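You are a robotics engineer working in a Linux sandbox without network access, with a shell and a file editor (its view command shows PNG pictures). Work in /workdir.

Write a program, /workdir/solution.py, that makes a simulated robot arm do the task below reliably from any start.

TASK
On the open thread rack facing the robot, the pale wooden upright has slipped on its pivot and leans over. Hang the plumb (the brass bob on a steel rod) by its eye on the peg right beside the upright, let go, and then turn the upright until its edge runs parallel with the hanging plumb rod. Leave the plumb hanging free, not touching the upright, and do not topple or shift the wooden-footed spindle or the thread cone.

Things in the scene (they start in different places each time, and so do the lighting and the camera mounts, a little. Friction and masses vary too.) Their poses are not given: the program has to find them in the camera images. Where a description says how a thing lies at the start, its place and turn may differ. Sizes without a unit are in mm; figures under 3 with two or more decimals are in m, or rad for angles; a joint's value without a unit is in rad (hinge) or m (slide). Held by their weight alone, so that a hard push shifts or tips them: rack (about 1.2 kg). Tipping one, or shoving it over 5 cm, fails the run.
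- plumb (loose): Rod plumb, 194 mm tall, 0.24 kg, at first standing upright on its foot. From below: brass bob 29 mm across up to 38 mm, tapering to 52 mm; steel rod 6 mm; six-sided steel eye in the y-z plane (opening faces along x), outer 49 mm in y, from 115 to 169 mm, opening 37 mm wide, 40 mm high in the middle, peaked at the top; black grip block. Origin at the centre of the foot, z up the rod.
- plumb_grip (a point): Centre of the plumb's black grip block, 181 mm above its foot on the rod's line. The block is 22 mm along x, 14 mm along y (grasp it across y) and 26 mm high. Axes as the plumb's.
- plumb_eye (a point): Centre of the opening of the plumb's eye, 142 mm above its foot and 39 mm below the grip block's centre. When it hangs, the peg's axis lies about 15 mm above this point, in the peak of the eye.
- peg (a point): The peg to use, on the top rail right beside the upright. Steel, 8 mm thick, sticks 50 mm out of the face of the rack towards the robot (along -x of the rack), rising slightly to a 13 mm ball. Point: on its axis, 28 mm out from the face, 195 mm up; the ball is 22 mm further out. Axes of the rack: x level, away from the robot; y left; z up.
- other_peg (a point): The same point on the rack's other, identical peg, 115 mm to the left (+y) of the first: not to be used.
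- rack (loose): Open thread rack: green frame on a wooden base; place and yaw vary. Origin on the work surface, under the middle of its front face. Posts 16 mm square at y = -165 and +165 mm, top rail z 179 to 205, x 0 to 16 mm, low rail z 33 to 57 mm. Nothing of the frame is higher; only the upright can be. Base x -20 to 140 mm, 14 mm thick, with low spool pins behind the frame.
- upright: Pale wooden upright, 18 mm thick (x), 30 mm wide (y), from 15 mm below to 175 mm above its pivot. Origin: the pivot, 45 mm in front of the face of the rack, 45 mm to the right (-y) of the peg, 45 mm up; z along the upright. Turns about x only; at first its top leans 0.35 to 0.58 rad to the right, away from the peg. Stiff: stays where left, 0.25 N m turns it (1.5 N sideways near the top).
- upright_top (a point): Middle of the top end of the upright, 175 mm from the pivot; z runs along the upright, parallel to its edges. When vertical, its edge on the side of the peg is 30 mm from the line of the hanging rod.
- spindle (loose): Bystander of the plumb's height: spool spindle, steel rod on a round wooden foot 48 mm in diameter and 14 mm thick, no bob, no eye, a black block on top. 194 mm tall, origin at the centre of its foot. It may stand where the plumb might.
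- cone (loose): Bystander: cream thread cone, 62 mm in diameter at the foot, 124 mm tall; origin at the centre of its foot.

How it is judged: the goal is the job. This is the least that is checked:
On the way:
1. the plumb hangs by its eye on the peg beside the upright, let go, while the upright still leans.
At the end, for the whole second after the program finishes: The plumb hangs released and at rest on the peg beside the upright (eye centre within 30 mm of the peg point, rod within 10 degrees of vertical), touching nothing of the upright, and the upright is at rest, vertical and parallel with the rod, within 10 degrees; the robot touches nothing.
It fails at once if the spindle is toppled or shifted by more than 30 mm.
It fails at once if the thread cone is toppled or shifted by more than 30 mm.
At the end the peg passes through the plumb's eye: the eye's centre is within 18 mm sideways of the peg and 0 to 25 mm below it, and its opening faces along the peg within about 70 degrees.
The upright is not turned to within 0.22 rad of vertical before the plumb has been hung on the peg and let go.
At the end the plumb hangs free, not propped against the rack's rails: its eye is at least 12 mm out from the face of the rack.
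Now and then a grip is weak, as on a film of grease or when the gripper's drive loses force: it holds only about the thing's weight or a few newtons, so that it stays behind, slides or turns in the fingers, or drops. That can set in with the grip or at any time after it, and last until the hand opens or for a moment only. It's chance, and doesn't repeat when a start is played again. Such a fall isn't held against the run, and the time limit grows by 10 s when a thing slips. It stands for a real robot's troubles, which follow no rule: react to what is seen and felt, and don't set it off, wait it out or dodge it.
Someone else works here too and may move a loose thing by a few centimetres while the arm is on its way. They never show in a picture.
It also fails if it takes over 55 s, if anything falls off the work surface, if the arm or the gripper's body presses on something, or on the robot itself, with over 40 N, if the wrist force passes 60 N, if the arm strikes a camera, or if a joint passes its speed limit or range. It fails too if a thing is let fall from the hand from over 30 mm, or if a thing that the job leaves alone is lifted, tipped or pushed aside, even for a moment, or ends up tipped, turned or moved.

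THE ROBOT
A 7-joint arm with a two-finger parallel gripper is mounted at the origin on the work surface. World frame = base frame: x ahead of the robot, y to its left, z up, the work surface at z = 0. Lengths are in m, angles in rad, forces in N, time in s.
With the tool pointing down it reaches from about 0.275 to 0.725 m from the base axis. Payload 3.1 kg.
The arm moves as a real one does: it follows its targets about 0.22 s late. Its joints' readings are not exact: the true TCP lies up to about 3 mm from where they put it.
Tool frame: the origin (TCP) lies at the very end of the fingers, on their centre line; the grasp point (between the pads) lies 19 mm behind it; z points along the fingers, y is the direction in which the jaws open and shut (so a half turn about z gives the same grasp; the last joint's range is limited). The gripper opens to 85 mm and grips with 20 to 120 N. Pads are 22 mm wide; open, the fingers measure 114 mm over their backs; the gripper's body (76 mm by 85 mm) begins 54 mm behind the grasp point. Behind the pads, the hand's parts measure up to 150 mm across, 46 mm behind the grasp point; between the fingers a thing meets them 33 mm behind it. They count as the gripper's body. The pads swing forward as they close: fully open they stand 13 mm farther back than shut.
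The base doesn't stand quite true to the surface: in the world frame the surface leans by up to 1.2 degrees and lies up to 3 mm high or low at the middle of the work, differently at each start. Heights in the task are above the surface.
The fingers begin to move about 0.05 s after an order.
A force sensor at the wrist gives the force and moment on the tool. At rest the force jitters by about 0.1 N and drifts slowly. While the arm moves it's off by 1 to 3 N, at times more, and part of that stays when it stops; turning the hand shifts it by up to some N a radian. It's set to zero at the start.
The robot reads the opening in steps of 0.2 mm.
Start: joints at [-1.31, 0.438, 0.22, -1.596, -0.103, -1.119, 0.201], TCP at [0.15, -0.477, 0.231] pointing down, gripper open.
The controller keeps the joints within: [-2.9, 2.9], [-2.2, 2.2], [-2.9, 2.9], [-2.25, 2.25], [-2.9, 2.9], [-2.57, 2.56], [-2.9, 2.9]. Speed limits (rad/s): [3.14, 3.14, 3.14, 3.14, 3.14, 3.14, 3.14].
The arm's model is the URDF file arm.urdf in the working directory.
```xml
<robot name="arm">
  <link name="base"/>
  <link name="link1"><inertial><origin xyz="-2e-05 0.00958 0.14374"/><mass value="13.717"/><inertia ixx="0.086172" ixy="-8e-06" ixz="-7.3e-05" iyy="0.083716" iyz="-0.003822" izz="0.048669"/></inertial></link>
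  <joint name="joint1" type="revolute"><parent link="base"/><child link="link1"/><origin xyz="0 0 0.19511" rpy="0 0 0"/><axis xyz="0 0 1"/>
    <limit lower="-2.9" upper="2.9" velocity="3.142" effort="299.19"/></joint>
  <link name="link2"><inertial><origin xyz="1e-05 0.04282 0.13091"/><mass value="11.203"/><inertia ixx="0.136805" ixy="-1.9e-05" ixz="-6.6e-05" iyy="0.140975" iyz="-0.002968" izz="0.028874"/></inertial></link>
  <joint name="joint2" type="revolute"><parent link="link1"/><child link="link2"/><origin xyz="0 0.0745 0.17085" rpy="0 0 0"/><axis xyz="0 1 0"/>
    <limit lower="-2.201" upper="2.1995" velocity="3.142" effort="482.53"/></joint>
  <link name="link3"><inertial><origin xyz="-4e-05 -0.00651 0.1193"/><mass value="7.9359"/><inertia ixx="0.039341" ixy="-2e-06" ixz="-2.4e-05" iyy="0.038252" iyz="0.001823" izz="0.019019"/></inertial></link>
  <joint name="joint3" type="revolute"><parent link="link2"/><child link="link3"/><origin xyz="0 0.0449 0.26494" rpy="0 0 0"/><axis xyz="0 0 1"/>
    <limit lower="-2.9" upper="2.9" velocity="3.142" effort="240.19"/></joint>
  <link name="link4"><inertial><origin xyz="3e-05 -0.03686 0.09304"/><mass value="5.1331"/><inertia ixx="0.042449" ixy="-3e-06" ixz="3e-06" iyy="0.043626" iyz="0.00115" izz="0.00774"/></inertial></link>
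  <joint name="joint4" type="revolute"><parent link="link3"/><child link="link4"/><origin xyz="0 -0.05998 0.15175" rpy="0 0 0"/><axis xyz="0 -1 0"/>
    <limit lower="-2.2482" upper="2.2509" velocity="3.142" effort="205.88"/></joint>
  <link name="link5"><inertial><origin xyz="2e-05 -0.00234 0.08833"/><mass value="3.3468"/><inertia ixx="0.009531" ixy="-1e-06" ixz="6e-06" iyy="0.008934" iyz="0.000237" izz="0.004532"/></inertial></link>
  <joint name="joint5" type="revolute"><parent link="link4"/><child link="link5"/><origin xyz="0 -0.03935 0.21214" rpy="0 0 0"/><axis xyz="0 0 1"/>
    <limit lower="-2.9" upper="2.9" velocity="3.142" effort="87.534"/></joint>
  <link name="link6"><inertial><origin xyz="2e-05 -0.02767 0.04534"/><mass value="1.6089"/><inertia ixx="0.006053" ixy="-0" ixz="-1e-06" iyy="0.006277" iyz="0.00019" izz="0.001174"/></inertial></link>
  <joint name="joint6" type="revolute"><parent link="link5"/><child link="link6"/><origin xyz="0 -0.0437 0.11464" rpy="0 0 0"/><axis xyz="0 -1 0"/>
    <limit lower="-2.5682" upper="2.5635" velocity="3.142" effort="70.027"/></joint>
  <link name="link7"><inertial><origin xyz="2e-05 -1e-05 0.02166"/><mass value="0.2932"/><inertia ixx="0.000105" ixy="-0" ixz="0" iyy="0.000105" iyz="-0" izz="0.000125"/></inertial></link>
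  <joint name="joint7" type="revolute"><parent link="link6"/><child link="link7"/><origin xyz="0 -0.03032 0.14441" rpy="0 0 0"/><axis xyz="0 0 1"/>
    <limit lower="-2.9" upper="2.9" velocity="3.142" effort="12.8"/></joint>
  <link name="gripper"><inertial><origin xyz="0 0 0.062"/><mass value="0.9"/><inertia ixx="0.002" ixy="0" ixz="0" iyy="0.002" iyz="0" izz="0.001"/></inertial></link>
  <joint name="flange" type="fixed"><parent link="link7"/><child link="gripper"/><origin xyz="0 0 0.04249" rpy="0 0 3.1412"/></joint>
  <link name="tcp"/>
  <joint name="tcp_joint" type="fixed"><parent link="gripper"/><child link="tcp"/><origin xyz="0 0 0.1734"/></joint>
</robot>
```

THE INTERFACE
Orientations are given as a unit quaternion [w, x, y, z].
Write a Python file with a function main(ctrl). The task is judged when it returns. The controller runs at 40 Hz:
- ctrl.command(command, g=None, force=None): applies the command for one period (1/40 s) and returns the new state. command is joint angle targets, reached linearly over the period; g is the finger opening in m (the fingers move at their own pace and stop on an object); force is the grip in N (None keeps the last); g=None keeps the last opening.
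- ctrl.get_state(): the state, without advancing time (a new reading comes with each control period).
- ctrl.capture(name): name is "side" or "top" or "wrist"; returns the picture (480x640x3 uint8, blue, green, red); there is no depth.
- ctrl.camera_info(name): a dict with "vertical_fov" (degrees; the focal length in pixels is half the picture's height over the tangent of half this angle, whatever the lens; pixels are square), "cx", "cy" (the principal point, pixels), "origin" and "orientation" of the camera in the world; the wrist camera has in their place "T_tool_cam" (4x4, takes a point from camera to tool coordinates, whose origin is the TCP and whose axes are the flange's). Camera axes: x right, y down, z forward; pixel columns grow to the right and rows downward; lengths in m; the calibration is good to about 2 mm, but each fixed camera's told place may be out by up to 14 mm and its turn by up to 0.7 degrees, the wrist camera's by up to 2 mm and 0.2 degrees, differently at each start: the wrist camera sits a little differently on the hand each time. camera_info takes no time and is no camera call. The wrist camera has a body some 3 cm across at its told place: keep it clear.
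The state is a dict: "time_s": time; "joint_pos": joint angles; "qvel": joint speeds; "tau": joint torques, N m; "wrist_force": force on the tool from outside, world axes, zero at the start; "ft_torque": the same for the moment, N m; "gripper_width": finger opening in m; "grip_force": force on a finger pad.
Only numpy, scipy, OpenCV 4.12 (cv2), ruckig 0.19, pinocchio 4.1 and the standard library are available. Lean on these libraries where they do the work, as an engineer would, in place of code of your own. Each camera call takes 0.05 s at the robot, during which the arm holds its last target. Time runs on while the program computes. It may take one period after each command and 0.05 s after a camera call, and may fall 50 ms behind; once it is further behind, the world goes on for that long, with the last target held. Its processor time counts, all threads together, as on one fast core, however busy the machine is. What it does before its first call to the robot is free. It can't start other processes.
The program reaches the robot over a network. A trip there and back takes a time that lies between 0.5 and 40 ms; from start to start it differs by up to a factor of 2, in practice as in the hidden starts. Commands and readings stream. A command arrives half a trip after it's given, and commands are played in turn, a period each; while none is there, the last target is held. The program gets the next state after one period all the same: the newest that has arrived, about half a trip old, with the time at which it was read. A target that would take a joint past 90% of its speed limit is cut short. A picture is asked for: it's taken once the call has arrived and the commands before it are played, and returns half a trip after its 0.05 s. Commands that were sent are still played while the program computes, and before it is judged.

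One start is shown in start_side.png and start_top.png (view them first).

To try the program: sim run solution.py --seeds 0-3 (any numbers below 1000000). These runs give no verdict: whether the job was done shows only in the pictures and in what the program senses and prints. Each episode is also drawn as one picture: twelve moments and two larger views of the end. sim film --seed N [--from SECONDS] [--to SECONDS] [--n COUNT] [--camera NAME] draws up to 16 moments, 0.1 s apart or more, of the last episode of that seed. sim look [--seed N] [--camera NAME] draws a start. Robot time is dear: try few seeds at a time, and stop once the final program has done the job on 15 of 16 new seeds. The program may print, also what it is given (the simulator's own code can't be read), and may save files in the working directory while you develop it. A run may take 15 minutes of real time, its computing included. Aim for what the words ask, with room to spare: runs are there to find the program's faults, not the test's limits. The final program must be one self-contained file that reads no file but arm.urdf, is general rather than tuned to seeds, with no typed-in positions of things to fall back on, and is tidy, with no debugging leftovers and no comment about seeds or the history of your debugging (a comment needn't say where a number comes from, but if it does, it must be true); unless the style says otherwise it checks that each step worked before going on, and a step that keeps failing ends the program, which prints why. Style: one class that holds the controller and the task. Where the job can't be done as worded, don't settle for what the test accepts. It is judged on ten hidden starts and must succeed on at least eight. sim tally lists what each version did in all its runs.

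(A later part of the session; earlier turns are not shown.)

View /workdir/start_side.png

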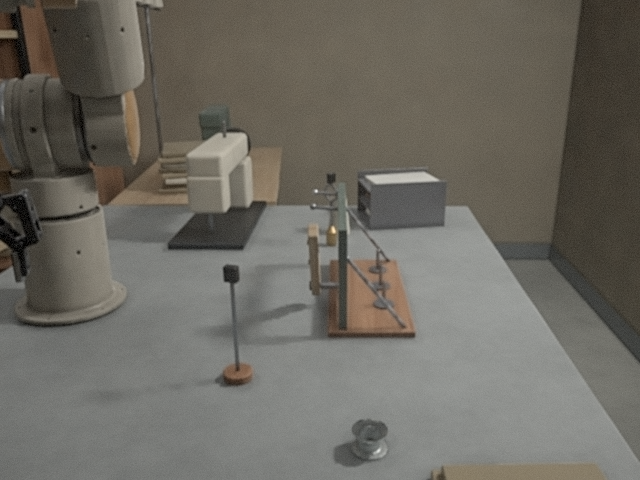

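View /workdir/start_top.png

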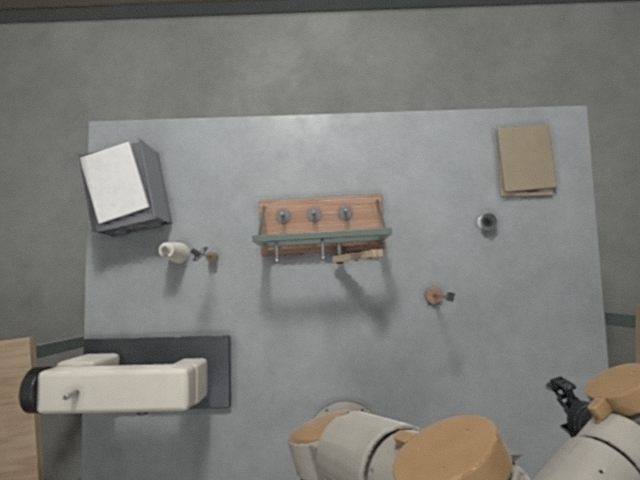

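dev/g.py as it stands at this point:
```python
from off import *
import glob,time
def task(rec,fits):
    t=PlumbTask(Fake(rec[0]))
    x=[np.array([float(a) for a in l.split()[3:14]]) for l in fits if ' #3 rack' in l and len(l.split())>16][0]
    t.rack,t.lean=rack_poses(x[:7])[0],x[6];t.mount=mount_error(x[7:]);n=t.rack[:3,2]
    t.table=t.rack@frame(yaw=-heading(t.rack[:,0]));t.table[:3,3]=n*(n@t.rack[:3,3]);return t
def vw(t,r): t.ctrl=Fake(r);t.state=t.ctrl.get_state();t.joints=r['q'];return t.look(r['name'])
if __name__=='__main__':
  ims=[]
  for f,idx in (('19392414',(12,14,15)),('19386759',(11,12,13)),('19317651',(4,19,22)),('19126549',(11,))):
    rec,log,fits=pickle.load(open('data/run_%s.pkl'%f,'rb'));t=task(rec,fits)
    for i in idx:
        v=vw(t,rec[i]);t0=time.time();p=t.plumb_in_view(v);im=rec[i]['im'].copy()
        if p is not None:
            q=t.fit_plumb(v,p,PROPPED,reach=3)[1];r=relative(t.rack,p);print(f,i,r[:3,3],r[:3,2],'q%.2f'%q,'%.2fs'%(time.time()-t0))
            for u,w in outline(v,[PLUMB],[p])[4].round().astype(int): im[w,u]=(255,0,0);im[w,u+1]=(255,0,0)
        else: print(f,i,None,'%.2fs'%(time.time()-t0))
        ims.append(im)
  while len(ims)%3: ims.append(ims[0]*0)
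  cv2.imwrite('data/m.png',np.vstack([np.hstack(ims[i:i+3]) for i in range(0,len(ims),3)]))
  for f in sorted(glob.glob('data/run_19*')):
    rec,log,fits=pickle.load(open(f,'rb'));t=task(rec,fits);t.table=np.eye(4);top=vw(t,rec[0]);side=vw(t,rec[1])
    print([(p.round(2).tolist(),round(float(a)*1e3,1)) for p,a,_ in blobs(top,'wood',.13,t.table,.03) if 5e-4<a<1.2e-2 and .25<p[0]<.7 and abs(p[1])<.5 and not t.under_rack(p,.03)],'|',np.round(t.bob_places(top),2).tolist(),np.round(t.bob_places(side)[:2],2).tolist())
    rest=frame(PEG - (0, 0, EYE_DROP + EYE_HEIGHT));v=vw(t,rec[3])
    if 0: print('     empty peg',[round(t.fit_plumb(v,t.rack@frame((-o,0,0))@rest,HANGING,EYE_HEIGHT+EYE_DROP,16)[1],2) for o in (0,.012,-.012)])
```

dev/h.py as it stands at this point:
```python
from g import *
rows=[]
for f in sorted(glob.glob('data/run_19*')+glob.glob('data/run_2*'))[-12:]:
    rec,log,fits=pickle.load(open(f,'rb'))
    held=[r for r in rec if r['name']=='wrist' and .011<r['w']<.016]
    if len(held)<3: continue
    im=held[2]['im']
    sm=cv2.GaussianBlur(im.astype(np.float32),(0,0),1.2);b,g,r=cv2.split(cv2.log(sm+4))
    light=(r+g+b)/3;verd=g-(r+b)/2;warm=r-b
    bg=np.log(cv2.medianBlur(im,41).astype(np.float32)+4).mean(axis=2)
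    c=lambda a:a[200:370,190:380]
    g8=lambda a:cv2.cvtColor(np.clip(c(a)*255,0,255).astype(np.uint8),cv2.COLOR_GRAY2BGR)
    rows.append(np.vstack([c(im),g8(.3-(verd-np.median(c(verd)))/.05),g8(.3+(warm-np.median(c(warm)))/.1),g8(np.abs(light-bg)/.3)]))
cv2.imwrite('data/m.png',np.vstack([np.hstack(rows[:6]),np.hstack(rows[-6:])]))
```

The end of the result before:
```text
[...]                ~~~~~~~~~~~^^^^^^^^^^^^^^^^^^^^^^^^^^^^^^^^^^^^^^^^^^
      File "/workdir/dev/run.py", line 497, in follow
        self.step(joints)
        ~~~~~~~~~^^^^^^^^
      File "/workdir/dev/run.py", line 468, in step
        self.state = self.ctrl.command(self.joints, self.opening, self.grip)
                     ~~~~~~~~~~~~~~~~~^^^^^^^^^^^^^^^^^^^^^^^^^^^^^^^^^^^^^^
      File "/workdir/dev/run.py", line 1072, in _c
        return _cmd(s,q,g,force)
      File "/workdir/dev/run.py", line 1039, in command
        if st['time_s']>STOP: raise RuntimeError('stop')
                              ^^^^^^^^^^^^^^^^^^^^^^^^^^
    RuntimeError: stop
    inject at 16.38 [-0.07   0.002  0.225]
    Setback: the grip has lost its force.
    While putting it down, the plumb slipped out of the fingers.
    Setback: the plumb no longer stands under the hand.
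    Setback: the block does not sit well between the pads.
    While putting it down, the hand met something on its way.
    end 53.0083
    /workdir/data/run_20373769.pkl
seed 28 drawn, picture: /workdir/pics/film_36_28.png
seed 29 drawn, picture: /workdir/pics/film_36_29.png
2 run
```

```bash
cd /workdir && ls -t data | head -3; for f in $(ls -t data/run_* | head -2); do python3 - $f <<'EOF'
import pickle,sys
rec,log,fits=pickle.load(open(sys.argv[1],'rb'));print(sys.argv[1],log[-1][2]['time_s'],len(rec))
print('\n'.join(l for l in fits if float(l.split()[0][1:])>15 and ('br0.[5-9]' or 1))[:7000])
EOF
done
```

View /workdir/pics/film_36_29.png

View /workdir/pics/film_36_28.png

```text
run_20373769.pkl
run_20339993.pkl
m.png
data/run_20373769.pkl 53.0083 31
  t16.2 #10 plumb 0.0000 0.0000 -0.0001 -0.0000 0.0032 0.0029 br0.47 bl1.00 st0.90 0.05s
  t16.2 #10 rack  0.5927 -0.0627 0.0029 -0.0639 0.0011 -0.0176 0.5661 gr0.72 wo0.94 st0.76 0.13s
  t20.0 #11 plumb 0.0012 0.0018 -0.0001 0.0191 -0.0003 0.0000 bl0.26 st0.38 0.05s
  t20.0 #11 plumb 0.0027 -0.0009 -0.0001 -0.0220 -0.0004 -0.0002 br0.17 bl0.22 st0.42 0.05s
  t20.0 #11 plumb -0.0014 -0.0022 -0.0002 -0.1150 -0.0027 -0.0097 br0.17 bl0.52 st0.64 0.05s
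  t20.0 #11 plumb -0.0008 -0.0029 -0.0004 0.1002 -0.0080 -0.0133 br0.20 bl0.48 st0.70 0.05s
  t20.0 #11 plumb -0.0018 0.0070 -0.0000 -0.0060 0.0126 -0.0108 br0.29 bl0.12 st0.18 0.06s
  t20.0 #11 plumb 0.0047 -0.0027 0.0000 -0.1166 -0.0036 -0.0041 br0.17 bl0.16 st0.28 0.05s
  t20.0 #11 plumb -0.0000 -0.0052 0.0015 -0.0293 -0.0002 -0.0552 br0.20 bl0.75 st0.11 0.03s
  t20.0 #11 plumb 0.0000 0.0024 -0.0019 -0.0039 0.0000 0.0251 br0.07 bl0.25 st0.12 0.04s
  t20.0 #11 plumb 0.0000 0.0000 0.0000 0.0000 0.0000 0.0000  0.02s
  t20.0 #11 plumb 0.0000 0.0000 0.0000 0.0000 0.0000 0.0000  0.02s
  t20.0 #11 plumb 0.0000 0.0000 0.0000 0.0000 -0.0000 0.0000  0.02s
  t20.0 #11 plumb -0.0000 -0.0000 0.0000 -0.0000 -0.0000 -0.0000  0.02s
  t20.0 #11 plumb 0.0000 0.0000 0.0000 0.0000 0.0000 0.0000  0.02s
  t20.0 #11 plumb 0.0000 0.0000 0.0000 0.0000 0.0000 0.0000  0.02s
  t20.0 #11 plumb -0.0000 -0.0000 -0.0000 -0.0000 -0.0000 0.0000  0.02s
  t20.0 #11 plumb 0.0000 0.0000 0.0000 0.0000 0.0000 0.0000  0.02s
  t20.0 #11 plumb 0.0048 -0.0035 -0.0001 0.0064 0.0000 0.0000 br0.22 st0.85 0.02s
  t20.0 #11 plumb 0.0055 -0.0017 -0.0000 -0.0783 0.0000 -0.0000 br0.15 st0.88 0.02s
  t20.0 #11 plumb -0.0012 0.0009 0.0000 0.0039 0.0001 0.0000 br0.23 0.03s
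  t20.0 #11 plumb -0.0008 0.0012 0.0000 0.0009 -0.0000 0.0000 br0.15 0.03s
  t20.0 #11 plumb -0.0010 -0.0000 0.0000 -0.0003 -0.0000 0.0003 br0.23 st0.02 0.02s
  t20.0 #11 plumb -0.0002 -0.0008 0.0000 0.0042 0.0001 0.0001 br0.19 st0.02 0.03s
  t20.0 #11 plumb -0.0001 -0.0022 -0.0009 -0.0052 -0.0000 0.0030 br0.27 0.03s
  t20.0 #11 plumb -0.0001 -0.0025 0.0006 0.0060 0.0000 -0.0028 br0.17 0.03s
  t24.4 #13 plumb -0.0030 -0.0006 -0.0001 0.0851 -0.0000 -0.0000 br0.77 st0.54 0.04s
  t24.4 #13 plumb -0.0029 0.0001 -0.0001 0.0992 0.0002 0.0000 br0.77 st0.71 0.04s
  t24.4 #13 plumb -0.0004 0.0020 -0.0000 -0.1002 -0.0003 0.0008 br0.62 bl0.40 st0.47 0.05s
  t24.4 #13 plumb -0.0034 -0.0041 0.0001 -0.0057 0.0010 -0.0109 br0.67 bl0.29 st0.33 0.06s
  t24.4 #13 plumb -0.0021 0.0046 -0.0001 -0.0398 -0.0038 -0.0078 br0.57 st0.17 0.06s
  t24.4 #13 plumb -0.0030 0.0038 -0.0001 -0.1198 0.0007 -0.0013 br0.59 st0.11 0.05s
  t24.4 #13 plumb 0.0000 -0.0047 0.0048 0.0169 -0.0000 0.0299 br0.33 st0.31 0.04s
  t24.4 #13 plumb 0.0001 0.0033 -0.0004 -0.0263 -0.0002 0.0295 br0.22 st0.62 0.04s
  t24.4 #13 plumb -0.0059 0.0041 0.0002 0.0054 -0.0000 0.0000 br0.50 0.04s
  t24.4 #13 plumb -0.0046 0.0057 0.0002 -0.0039 -0.0000 0.0000 br0.56 0.05s
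  t24.4 #13 plumb -0.0060 0.0040 0.0002 0.0031 -0.0018 0.0017 br0.53 0.03s
  t24.4 #13 plumb -0.0047 0.0056 0.0002 0.0026 -0.0035 0.0017 br0.46 0.04s
  t24.4 #13 plumb -0.0072 0.0039 0.0002 -0.0044 0.0015 0.0004 br0.50 0.05s
  t24.4 #13 plumb -0.0060 0.0056 0.0002 0.0113 0.0010 0.0009 br0.55 0.04s
  t24.4 #13 plumb -0.0001 -0.0080 0.0005 -0.0051 -0.0000 0.0435 st0.39 0.06s
  t24.4 #13 plumb -0.0002 -0.0040 -0.0051 -0.0003 -0.0000 0.0025 br0.11 st0.12 0.05s
  t24.4 #13 plumb -0.0026 -0.0031 0.0000 0.0036 0.0000 -0.0000 br0.36 st0.38 0.06s
  t24.4 #13 plumb -0.0004 -0.0036 0.0000 0.0135 -0.0000 -0.0000 br0.33 st0.13 0.06s
  t24.4 #13 plumb 0.0005 0.0029 0.0000 -0.0153 0.0006 -0.0062 bl0.32 st0.27 0.06s
  t24.4 #13 plumb -0.0003 0.0011 -0.0000 -0.0286 0.0012 -0.0012 bl0.18 st0.31 0.04s
  t24.4 #13 plumb 0.0011 -0.0009 -0.0000 -0.0177 -0.0051 0.0016 br0.25 bl0.03 st0.25 0.06s
  t24.4 #13 plumb -0.0009 0.0003 0.0000 -0.0004 -0.0005 -0.0003 st0.21 0.05s
  t24.4 #13 plumb 0.0000 -0.0004 -0.0000 -0.0006 0.0000 0.0005 br0.05 0.03s
  t24.4 #13 plumb -0.0000 0.0008 0.0000 0.0012 0.0000 0.0006 br0.05 0.04s
  t26.8 #14 plumb -0.0018 -0.0013 0.0000 -0.0545 0.0001 -0.0001 br0.46 st0.23 0.06s
  t26.8 #14 plumb 0.0001 0.0017 -0.0004 -0.0600 -0.0001 0.0001 br0.93 st0.66 0.04s
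  t26.8 #14 plumb -0.0012 -0.0012 -0.0005 -0.0647 0.0003 0.0000 br0.96 st0.80 0.05s
  t26.8 #14 plumb 0.0009 0.0006 -0.0003 -0.0759 -0.0028 -0.0008 br1.00 st0.45 0.06s
  t26.8 #14 plumb 0.0010 0.0011 -0.0000 0.0321 0.0142 -0.0107 br0.96 st0.77 0.05s
  t26.8 #14 plumb -0.0024 -0.0022 -0.0002 -0.0616 -0.0057 -0.0086 br0.73 st0.63 0.06s
  t26.8 #14 plumb -0.0018 -0.0024 -0.0002 -0.0510 -0.0025 -0.0098 br0.69 st0.60 0.05s
  t26.8 #14 plumb 0.0000 0.0008 -0.0005 0.0142 0.0000 0.0046 br0.19 st0.02 0.05s
  t26.8 #14 plumb 0.0000 -0.0009 -0.0014 0.0343 -0.0001 0.0230 br0.46 st0.47 0.06s
  t26.8 #14 plumb 0.0022 0.0026 -0.0001 0.0760 -0.0001 -0.0000 br0.62 bl0.33 st0.20 0.06s
  t26.8 #14 plumb -0.0029 -0.0009 -0.0000 0.0340 -0.0001 0.0000 br0.38 st0.15 0.06s
  t26.8 #14 plumb -0.0065 0.0003 -0.0002 0.0205 0.0010 0.0004 br0.62 st0.14 0.06s
  t26.8 #14 plumb 0.0017 0.0000 -0.0001 0.0680 -0.0018 -0.0026 br0.38 st0.09 0.06s
  t26.8 #14 plumb -0.0016 -0.0005 -0.0001 -0.0093 -0.0013 0.0009 st0.03 0.06s
  t26.8 #14 plumb 0.0001 0.0001 -0.0000 0.0218 -0.0084 0.0005 br0.25 st0.16 0.05s
  t26.8 #14 plumb -0.0000 -0.0020 0.0048 0.0085 -0.0000 0.0244 br0.08 bl0.25 0.06s
  t26.8 #14 plumb 0.0000 -0.0002 0.0001 -0.0032 -0.0000 0.0042 br0.10 bl0.40 0.05s
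  t26.8 #14 plumb 0.0000 0.0000 0.0000 0.0000 0.0000 0.0000  0.02s
  t26.8 #14 plumb 0.0000 0.0000 0.0000 0.0000 0.0000 0.0000  0.02s
  t26.8 #14 plumb 0.0000 0.0000 0.0000 -0.0000 -0.0000 -0.0000  0.03s
  t26.8 #14 plumb 0.0000 0.0000 0.0000 0.0000 -0.0000 -0.0000  0.03s
  t26.8 #14 plumb 0.0000 0.0000 0.0000 0.0000 -0.0000 -0.0000  0.03s
  t26.8 #14 plumb -0.0000 0.0000 0.0000 -0.0000 -0.0000 0.0000  0.03s
  t26.8 #14 plumb 0.0000 0.0000 0.0000 0.0000 0.0000 0.0000  0.02s
  t26.8 #14 plumb 0.0000 0.0000 0.0000 0.0000 0.0000 0.0000  0.03s
  t30.4 #15 plumb 0.0002 0.0020 -0.0000 -0.0209 -0.0002 -0.0000 bl0.37 st0.41 0.04s
  t30.4 #15 plumb 0.0035 -0.0010 -0.0001 -0.0702 -0.0001 -0.0000 br0.33 bl0.33 st0.38 0.06s
  t30.4 #15 plumb -0.0014 -0.0029 -0.0002 -0.1140 -0.0034 -0.0130 br0.17 bl0.52 st0.60 0.06s
  t30.4 #15 plumb -0.0007 -0.0034 -0.0004 0.0892 -0.0108 -0.0168 br0.20 bl0.52 st0.73 0.05s
  t30.4 #15 plumb 0.0021 -0.0026 -0.0001 0.0304 0.0049 0.0007 br0.10 bl0.57 st0.29 0.06s
  t30.4 #15 plumb 0.0015 -0.0022 -0.0001 0.2425 0.0111 0.0027 br0.10 bl0.48 st0.26 0.06s
  t30.4 #15 plumb -0.0000 -0.0053 0.0020 0.0030 -0.0001 -0.0249 br0.12 bl0.62 st0.08 0.05s
  t30.4 #15 plumb 0.0000 0.0033 -0.0024 0.0094 -0.0000 0.0354 br0.12 bl0.38 st0.22 0.06s
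  t30.4 #15 plumb 0.0000 0.0000 0.0000 0.0000 0.0000 0.0000  0.03s
  t30.4 #15 plumb 0.0000 0.0000 0.0000 0.0000 0.0000 0.0000  0.02s
  t30.4 #15 plumb 0.0000 0.0000 0.0000 0.0000 0.0000 0.0000  0.03s
  t30.4 #15 plumb 0.0000 0.0000 0.0000 0.0000 0.0000 0.0000  0.03s
  t30.4 #15 p
data/run_20339993.pkl 27.4333 14
  t16.0 #9 plumb 0.0014 0.0001 -0.0002 0.0008 0.0202 0.0014 br0.66 bl0.30 st0.86 0.05s
  t16.0 #9 rack  0.7012 0.0455 0.0037 -0.1364 -0.0074 0.0017 0.3842 gr0.80 wo0.73 st0.99 0.13s
  t17.2 #10 plumb 0.0006 0.0000 -0.0001 0.0007 0.0062 -0.0011 br0.64 bl0.67 st0.81 0.05s
  t17.2 #10 rack  0.7016 0.0460 0.0031 -0.1385 -0.0101 0.0023 0.3839 gr0.55 wo0.86 st0.81 0.16s
  t22.7 #11 rack  0.7009 0.0450 0.0033 -0.1357 -0.0094 0.0023 0.3750 gr0.75 wo0.72 st0.84 0.12s
  t22.7 #11 plumb 0.0028 -0.0018 0.0003 0.0193 -0.0016 0.0141 br0.11 bl0.15 st0.32 0.06s
  t22.7 #11 plumb -0.0013 -0.0018 0.0002 0.0217 0.0024 0.0164 br0.07 bl0.26 st0.40 0.06s
  t22.7 #11 plumb 0.0001 -0.0013 0.0002 -0.0102 0.0029 -0.0206 br0.04 bl0.11 st0.32 0.05s
  t25.2 #12 plumb 0.0008 -0.0004 0.0000 0.0395 0.0000 -0.0000 bl0.33 st0.52 0.05s
  t25.2 #12 plumb -0.0020 -0.0025 -0.0000 0.0101 -0.0000 0.0001 bl0.65 st0.20 0.04s
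  t25.2 #12 plumb -0.0041 0.0026 -0.0000 -0.1424 -0.0098 -0.0015 bl0.39 st0.56 0.05s
  t25.2 #12 plumb -0.0063 -0.0003 0.0000 -0.0555 -0.0047 0.0034 br0.09 bl0.23 st0.52 0.05s
  t25.2 #12 plumb 0.0017 0.0001 -0.0001 -0.1089 0.0069 -0.0044 bl0.70 st0.55 0.05s
  t25.2 #12 plumb 0.0020 0.0001 -0.0001 0.0079 0.0049 -0.0127 bl0.75 st0.65 0.04s
  t25.2 #12 plumb 0.0000 -0.0035 0.0000 0.0052 0.0000 0.0510 br0.14 st0.46 0.05s
  t25.2 #12 plumb 0.0000 -0.0007 -0.0037 0.0017 0.0001 -0.0060 br0.23 bl0.25 st0.44 0.04s
  t25.2 #12 plumb 0.0000 0.0000 0.0000 0.0000 0.0000 0.0000  0.02s
  t25.2 #12 plumb 0.0000 0.0000 -0.0000 0.0000 -0.0000 0.0000  0.02s
  t25.2 #12 plumb -0.0027 -0.0029 -0.0000 0.0056 -0.0048 0.0037 bl0.38 0.04s
  t25.2 #12 plumb -0.0031 0.0005 0.0000 0.1218 -0.0049 -0.0015 bl0.78 st0.88 0.04s
  t25.2 #12 plumb -0.0033 -0.0015 -0.0000 -0.0234 -0.0031 0.0015 st0.82 0.05s
  t25.2 #12 plumb 0.0014 -0.0023 -0.0000 -0.0158 0.0043 0.0022 st0.65 0.04s
  t25.2 #12 plumb 0.0000 0.0009 -0.0008 0.0234 0.0000 -0.0008 bl0.38 st0.39 0.04s
  t25.2 #12 plumb -0.0000 -0.0000 -0.0000 0.0000 -0.0000 0.0000  0.03s
  t25.2 #12 plumb -0.0046 -0.0023 0.0000 0.0318 -0.0001 0.0000 bl0.29 st0.63 0.04s
  t25.2 #12 plumb -0.0026 -0.0032 -0.0000 -0.0386 -0.0000 0.0000 bl0.05 st0.67 0.06s
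  t25.2 #12 plumb 0.0005 0.0004 -0.0001 0.0975 0.0037 -0.0002 bl0.26 st0.40 0.06s
  t25.2 #12 plumb 0.0013 0.0037 -0.0000 -0.0942 0.0026 0.0004 bl0.29 st0.50 0.06s
  t25.2 #12 plumb -0.0021 -0.0022 -0.0001 0.0411 0.0010 -0.0081 bl0.70 st0.51 0.05s
  t25.2 #12 plumb -0.0019 -0.0017 -0.0002 -0.0964 -0.0017 -0.0135 bl0.83 st0.47 0.05s
  t25.2 #12 plumb 0.0000 0.0003 0.0016 0.0030 0.0000 -0.0172 br0.08 bl0.75 st0.23 0.06s
  t25.2 #12 plumb -0.0000 0.0034 0.0007 -0.0107 -0.0000 -0.0217 br0.04 bl0.12 st0.45 0.04s
  t27.5 #13 plumb 0.0068 0.0008 0.0002 -0.0196 -0.0000 -0.0000 br0.55 0.04s
  t27.5 #13 plumb 0.0024 -0.0046 0.0001 -0.0015 0.0000 -0.0000 br0.50 0.04s
  t27.5 #13 plumb 0.0048 0.0053 0.0002 -0.0283 -0.0029 -0.0026 br0.45 0.04s
  t27.5 #13 plumb 0.0054 -0.0022 0.0002 -0.0050 0.0016 -0.0032 br0.50 0.04s
  t27.5 #13 plumb -0.0006 -0.0023 0.0001 -0.0060 0.0011 -0.0004 br0.44 0.04s
  t27.5 #13 plumb 0.0023 0.0009 0.0001 -0.0140 -0.0007 -0.0010 br0.44 0.03s
  t27.5 #13 plumb -0.0001 0.0009 -0.0034 -0.0087 0.0000 -0.0223 br0.77 st0.53 0.05s
  t27.5 #13 plumb -0.0000 -0.0006 0.0014 -0.0095 0.0001 -0.0025 br0.67 bl0.47 st0.40 0.04s
```

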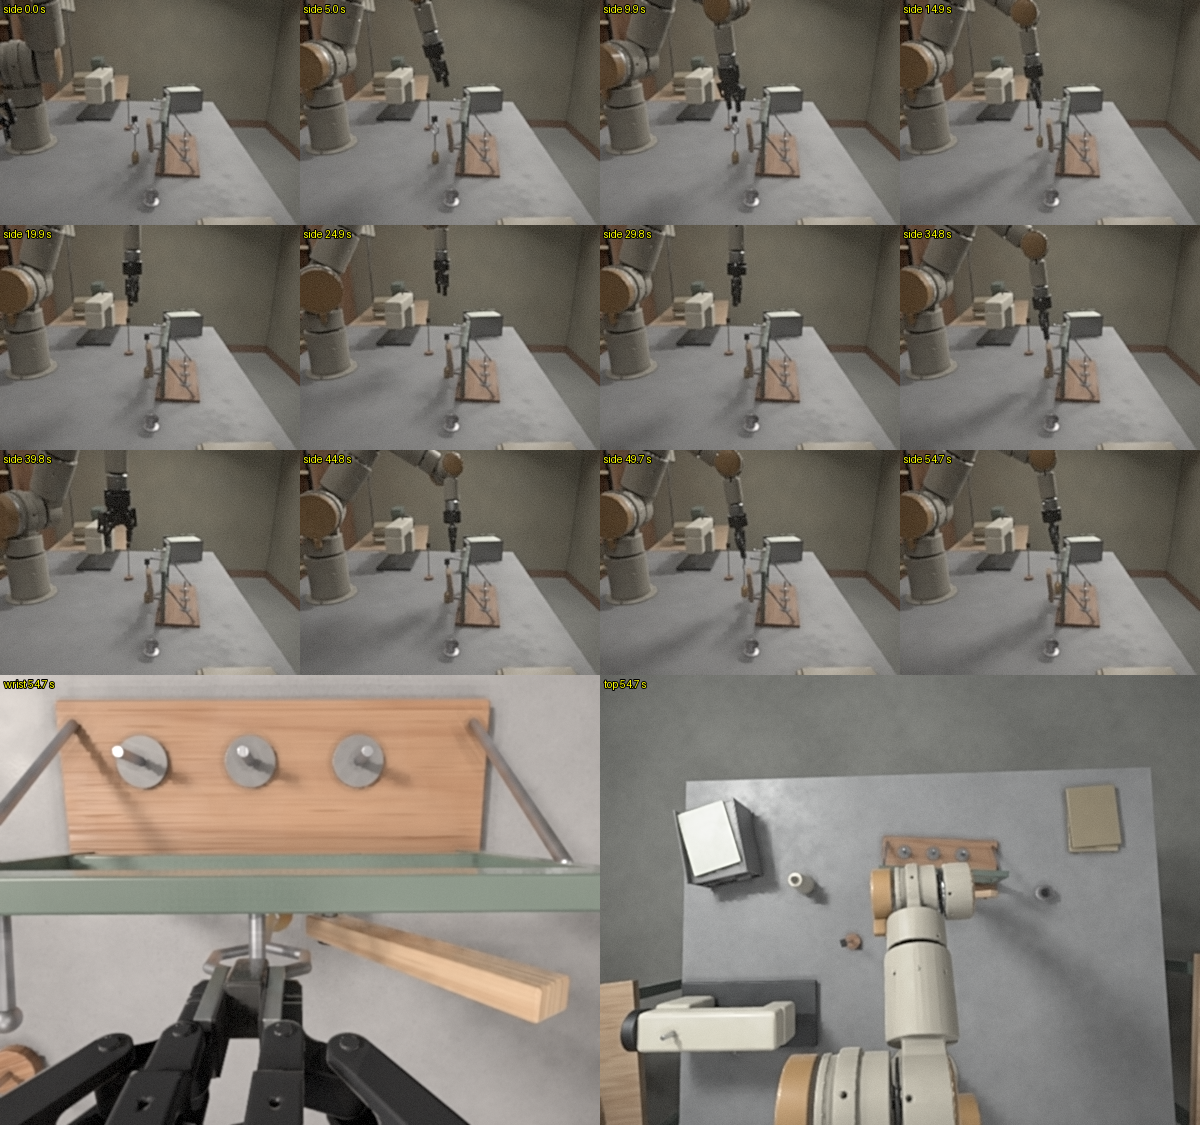

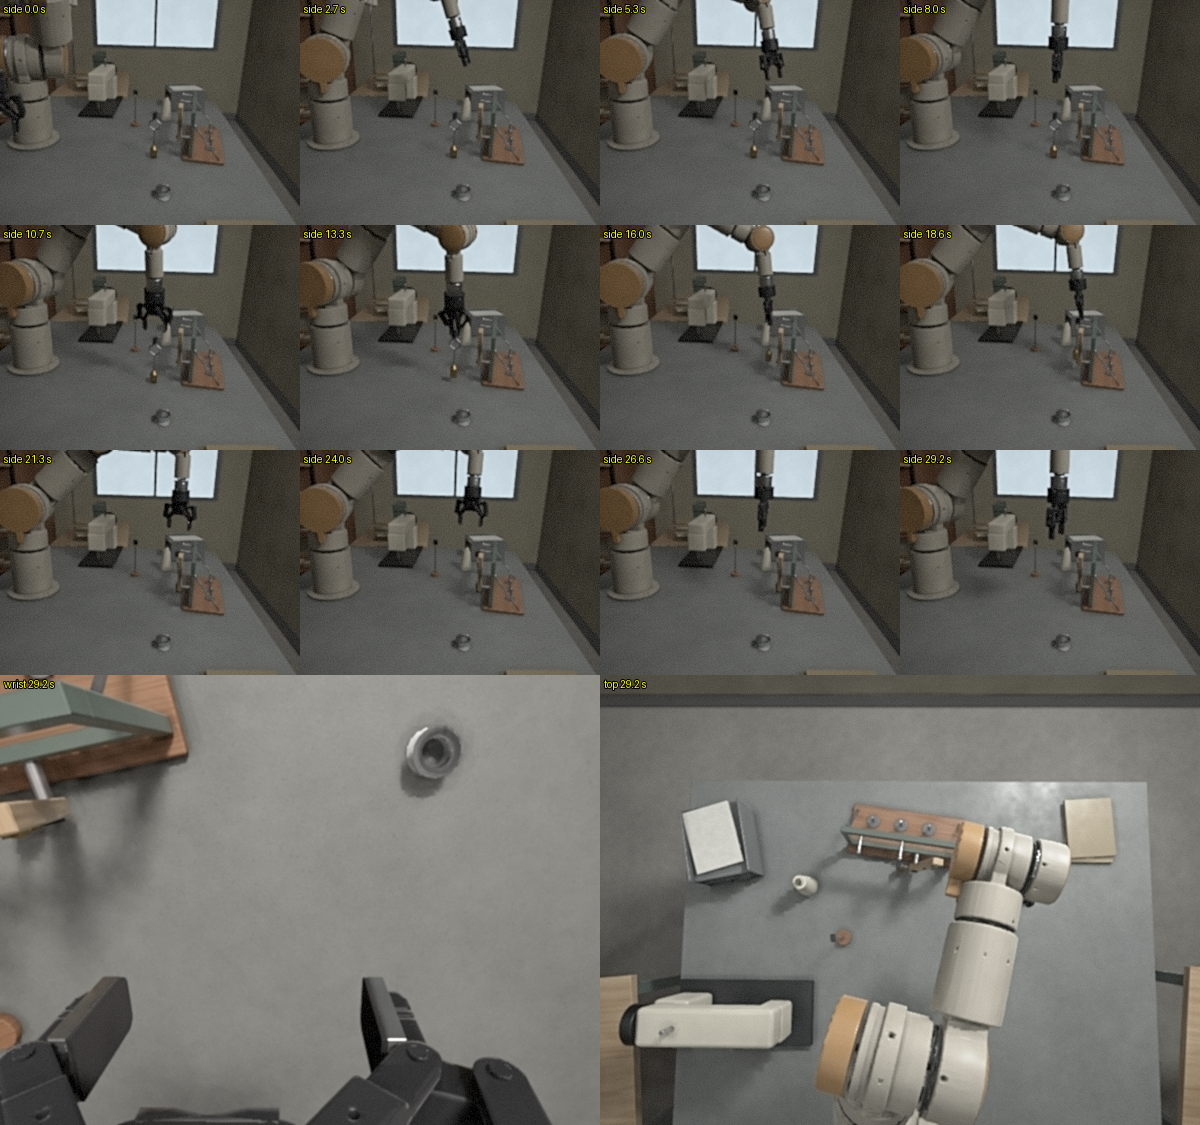

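```bash
cd /workdir && python3 - <<'EOF'
import pickle,cv2,numpy as np
ims=[]
for f,idx in (('20339993',(11,12,13)),('20373769',(11,13,14,15,16,17))):
    rec=pickle.load(open('data/run_%s.pkl'%f,'rb'))[0]
    for i in idx:
        im=rec[i]['im'].copy();cv2.putText(im,'%s %d t=%.1f'%(f,i,rec[i]['t']),(5,20),0,.6,(0,255,255),2);ims.append(im)
cv2.imwrite('data/m.png',np.vstack([np.hstack(ims[i:i+3]) for i in range(0,len(ims),3)]))
EOF
cd dev; python3 bench.py | tail -2
```

View /workdir/data/m.png

```text
20339993 empty 0.17 | F0.77 S0.75(1,0.02) S0.74(1,0.01) H0.85(1,1) H0.84(0,0) H0.60(1,3) H0.68(1,1) P0.18 none L0.51
20373769 empty 0.28 | F0.85 S0.75(1,-0.03) S0.75(1,-0.01) H0.79(2,2) H0.78(0,0) H0.84(0,0) H0.80(0,1) none T0.50 s0.00 none none F0.67 S0.70(0,0.00) S0.64(0,-0.02) H0.25(1,2) none none F0.82 S0.72(3,0.01) S0.68(0,0.02) H0.64(1,3) H0.76(1,0) H0.86(1,2) H0.85(0,2) H0.96(1,2)
```

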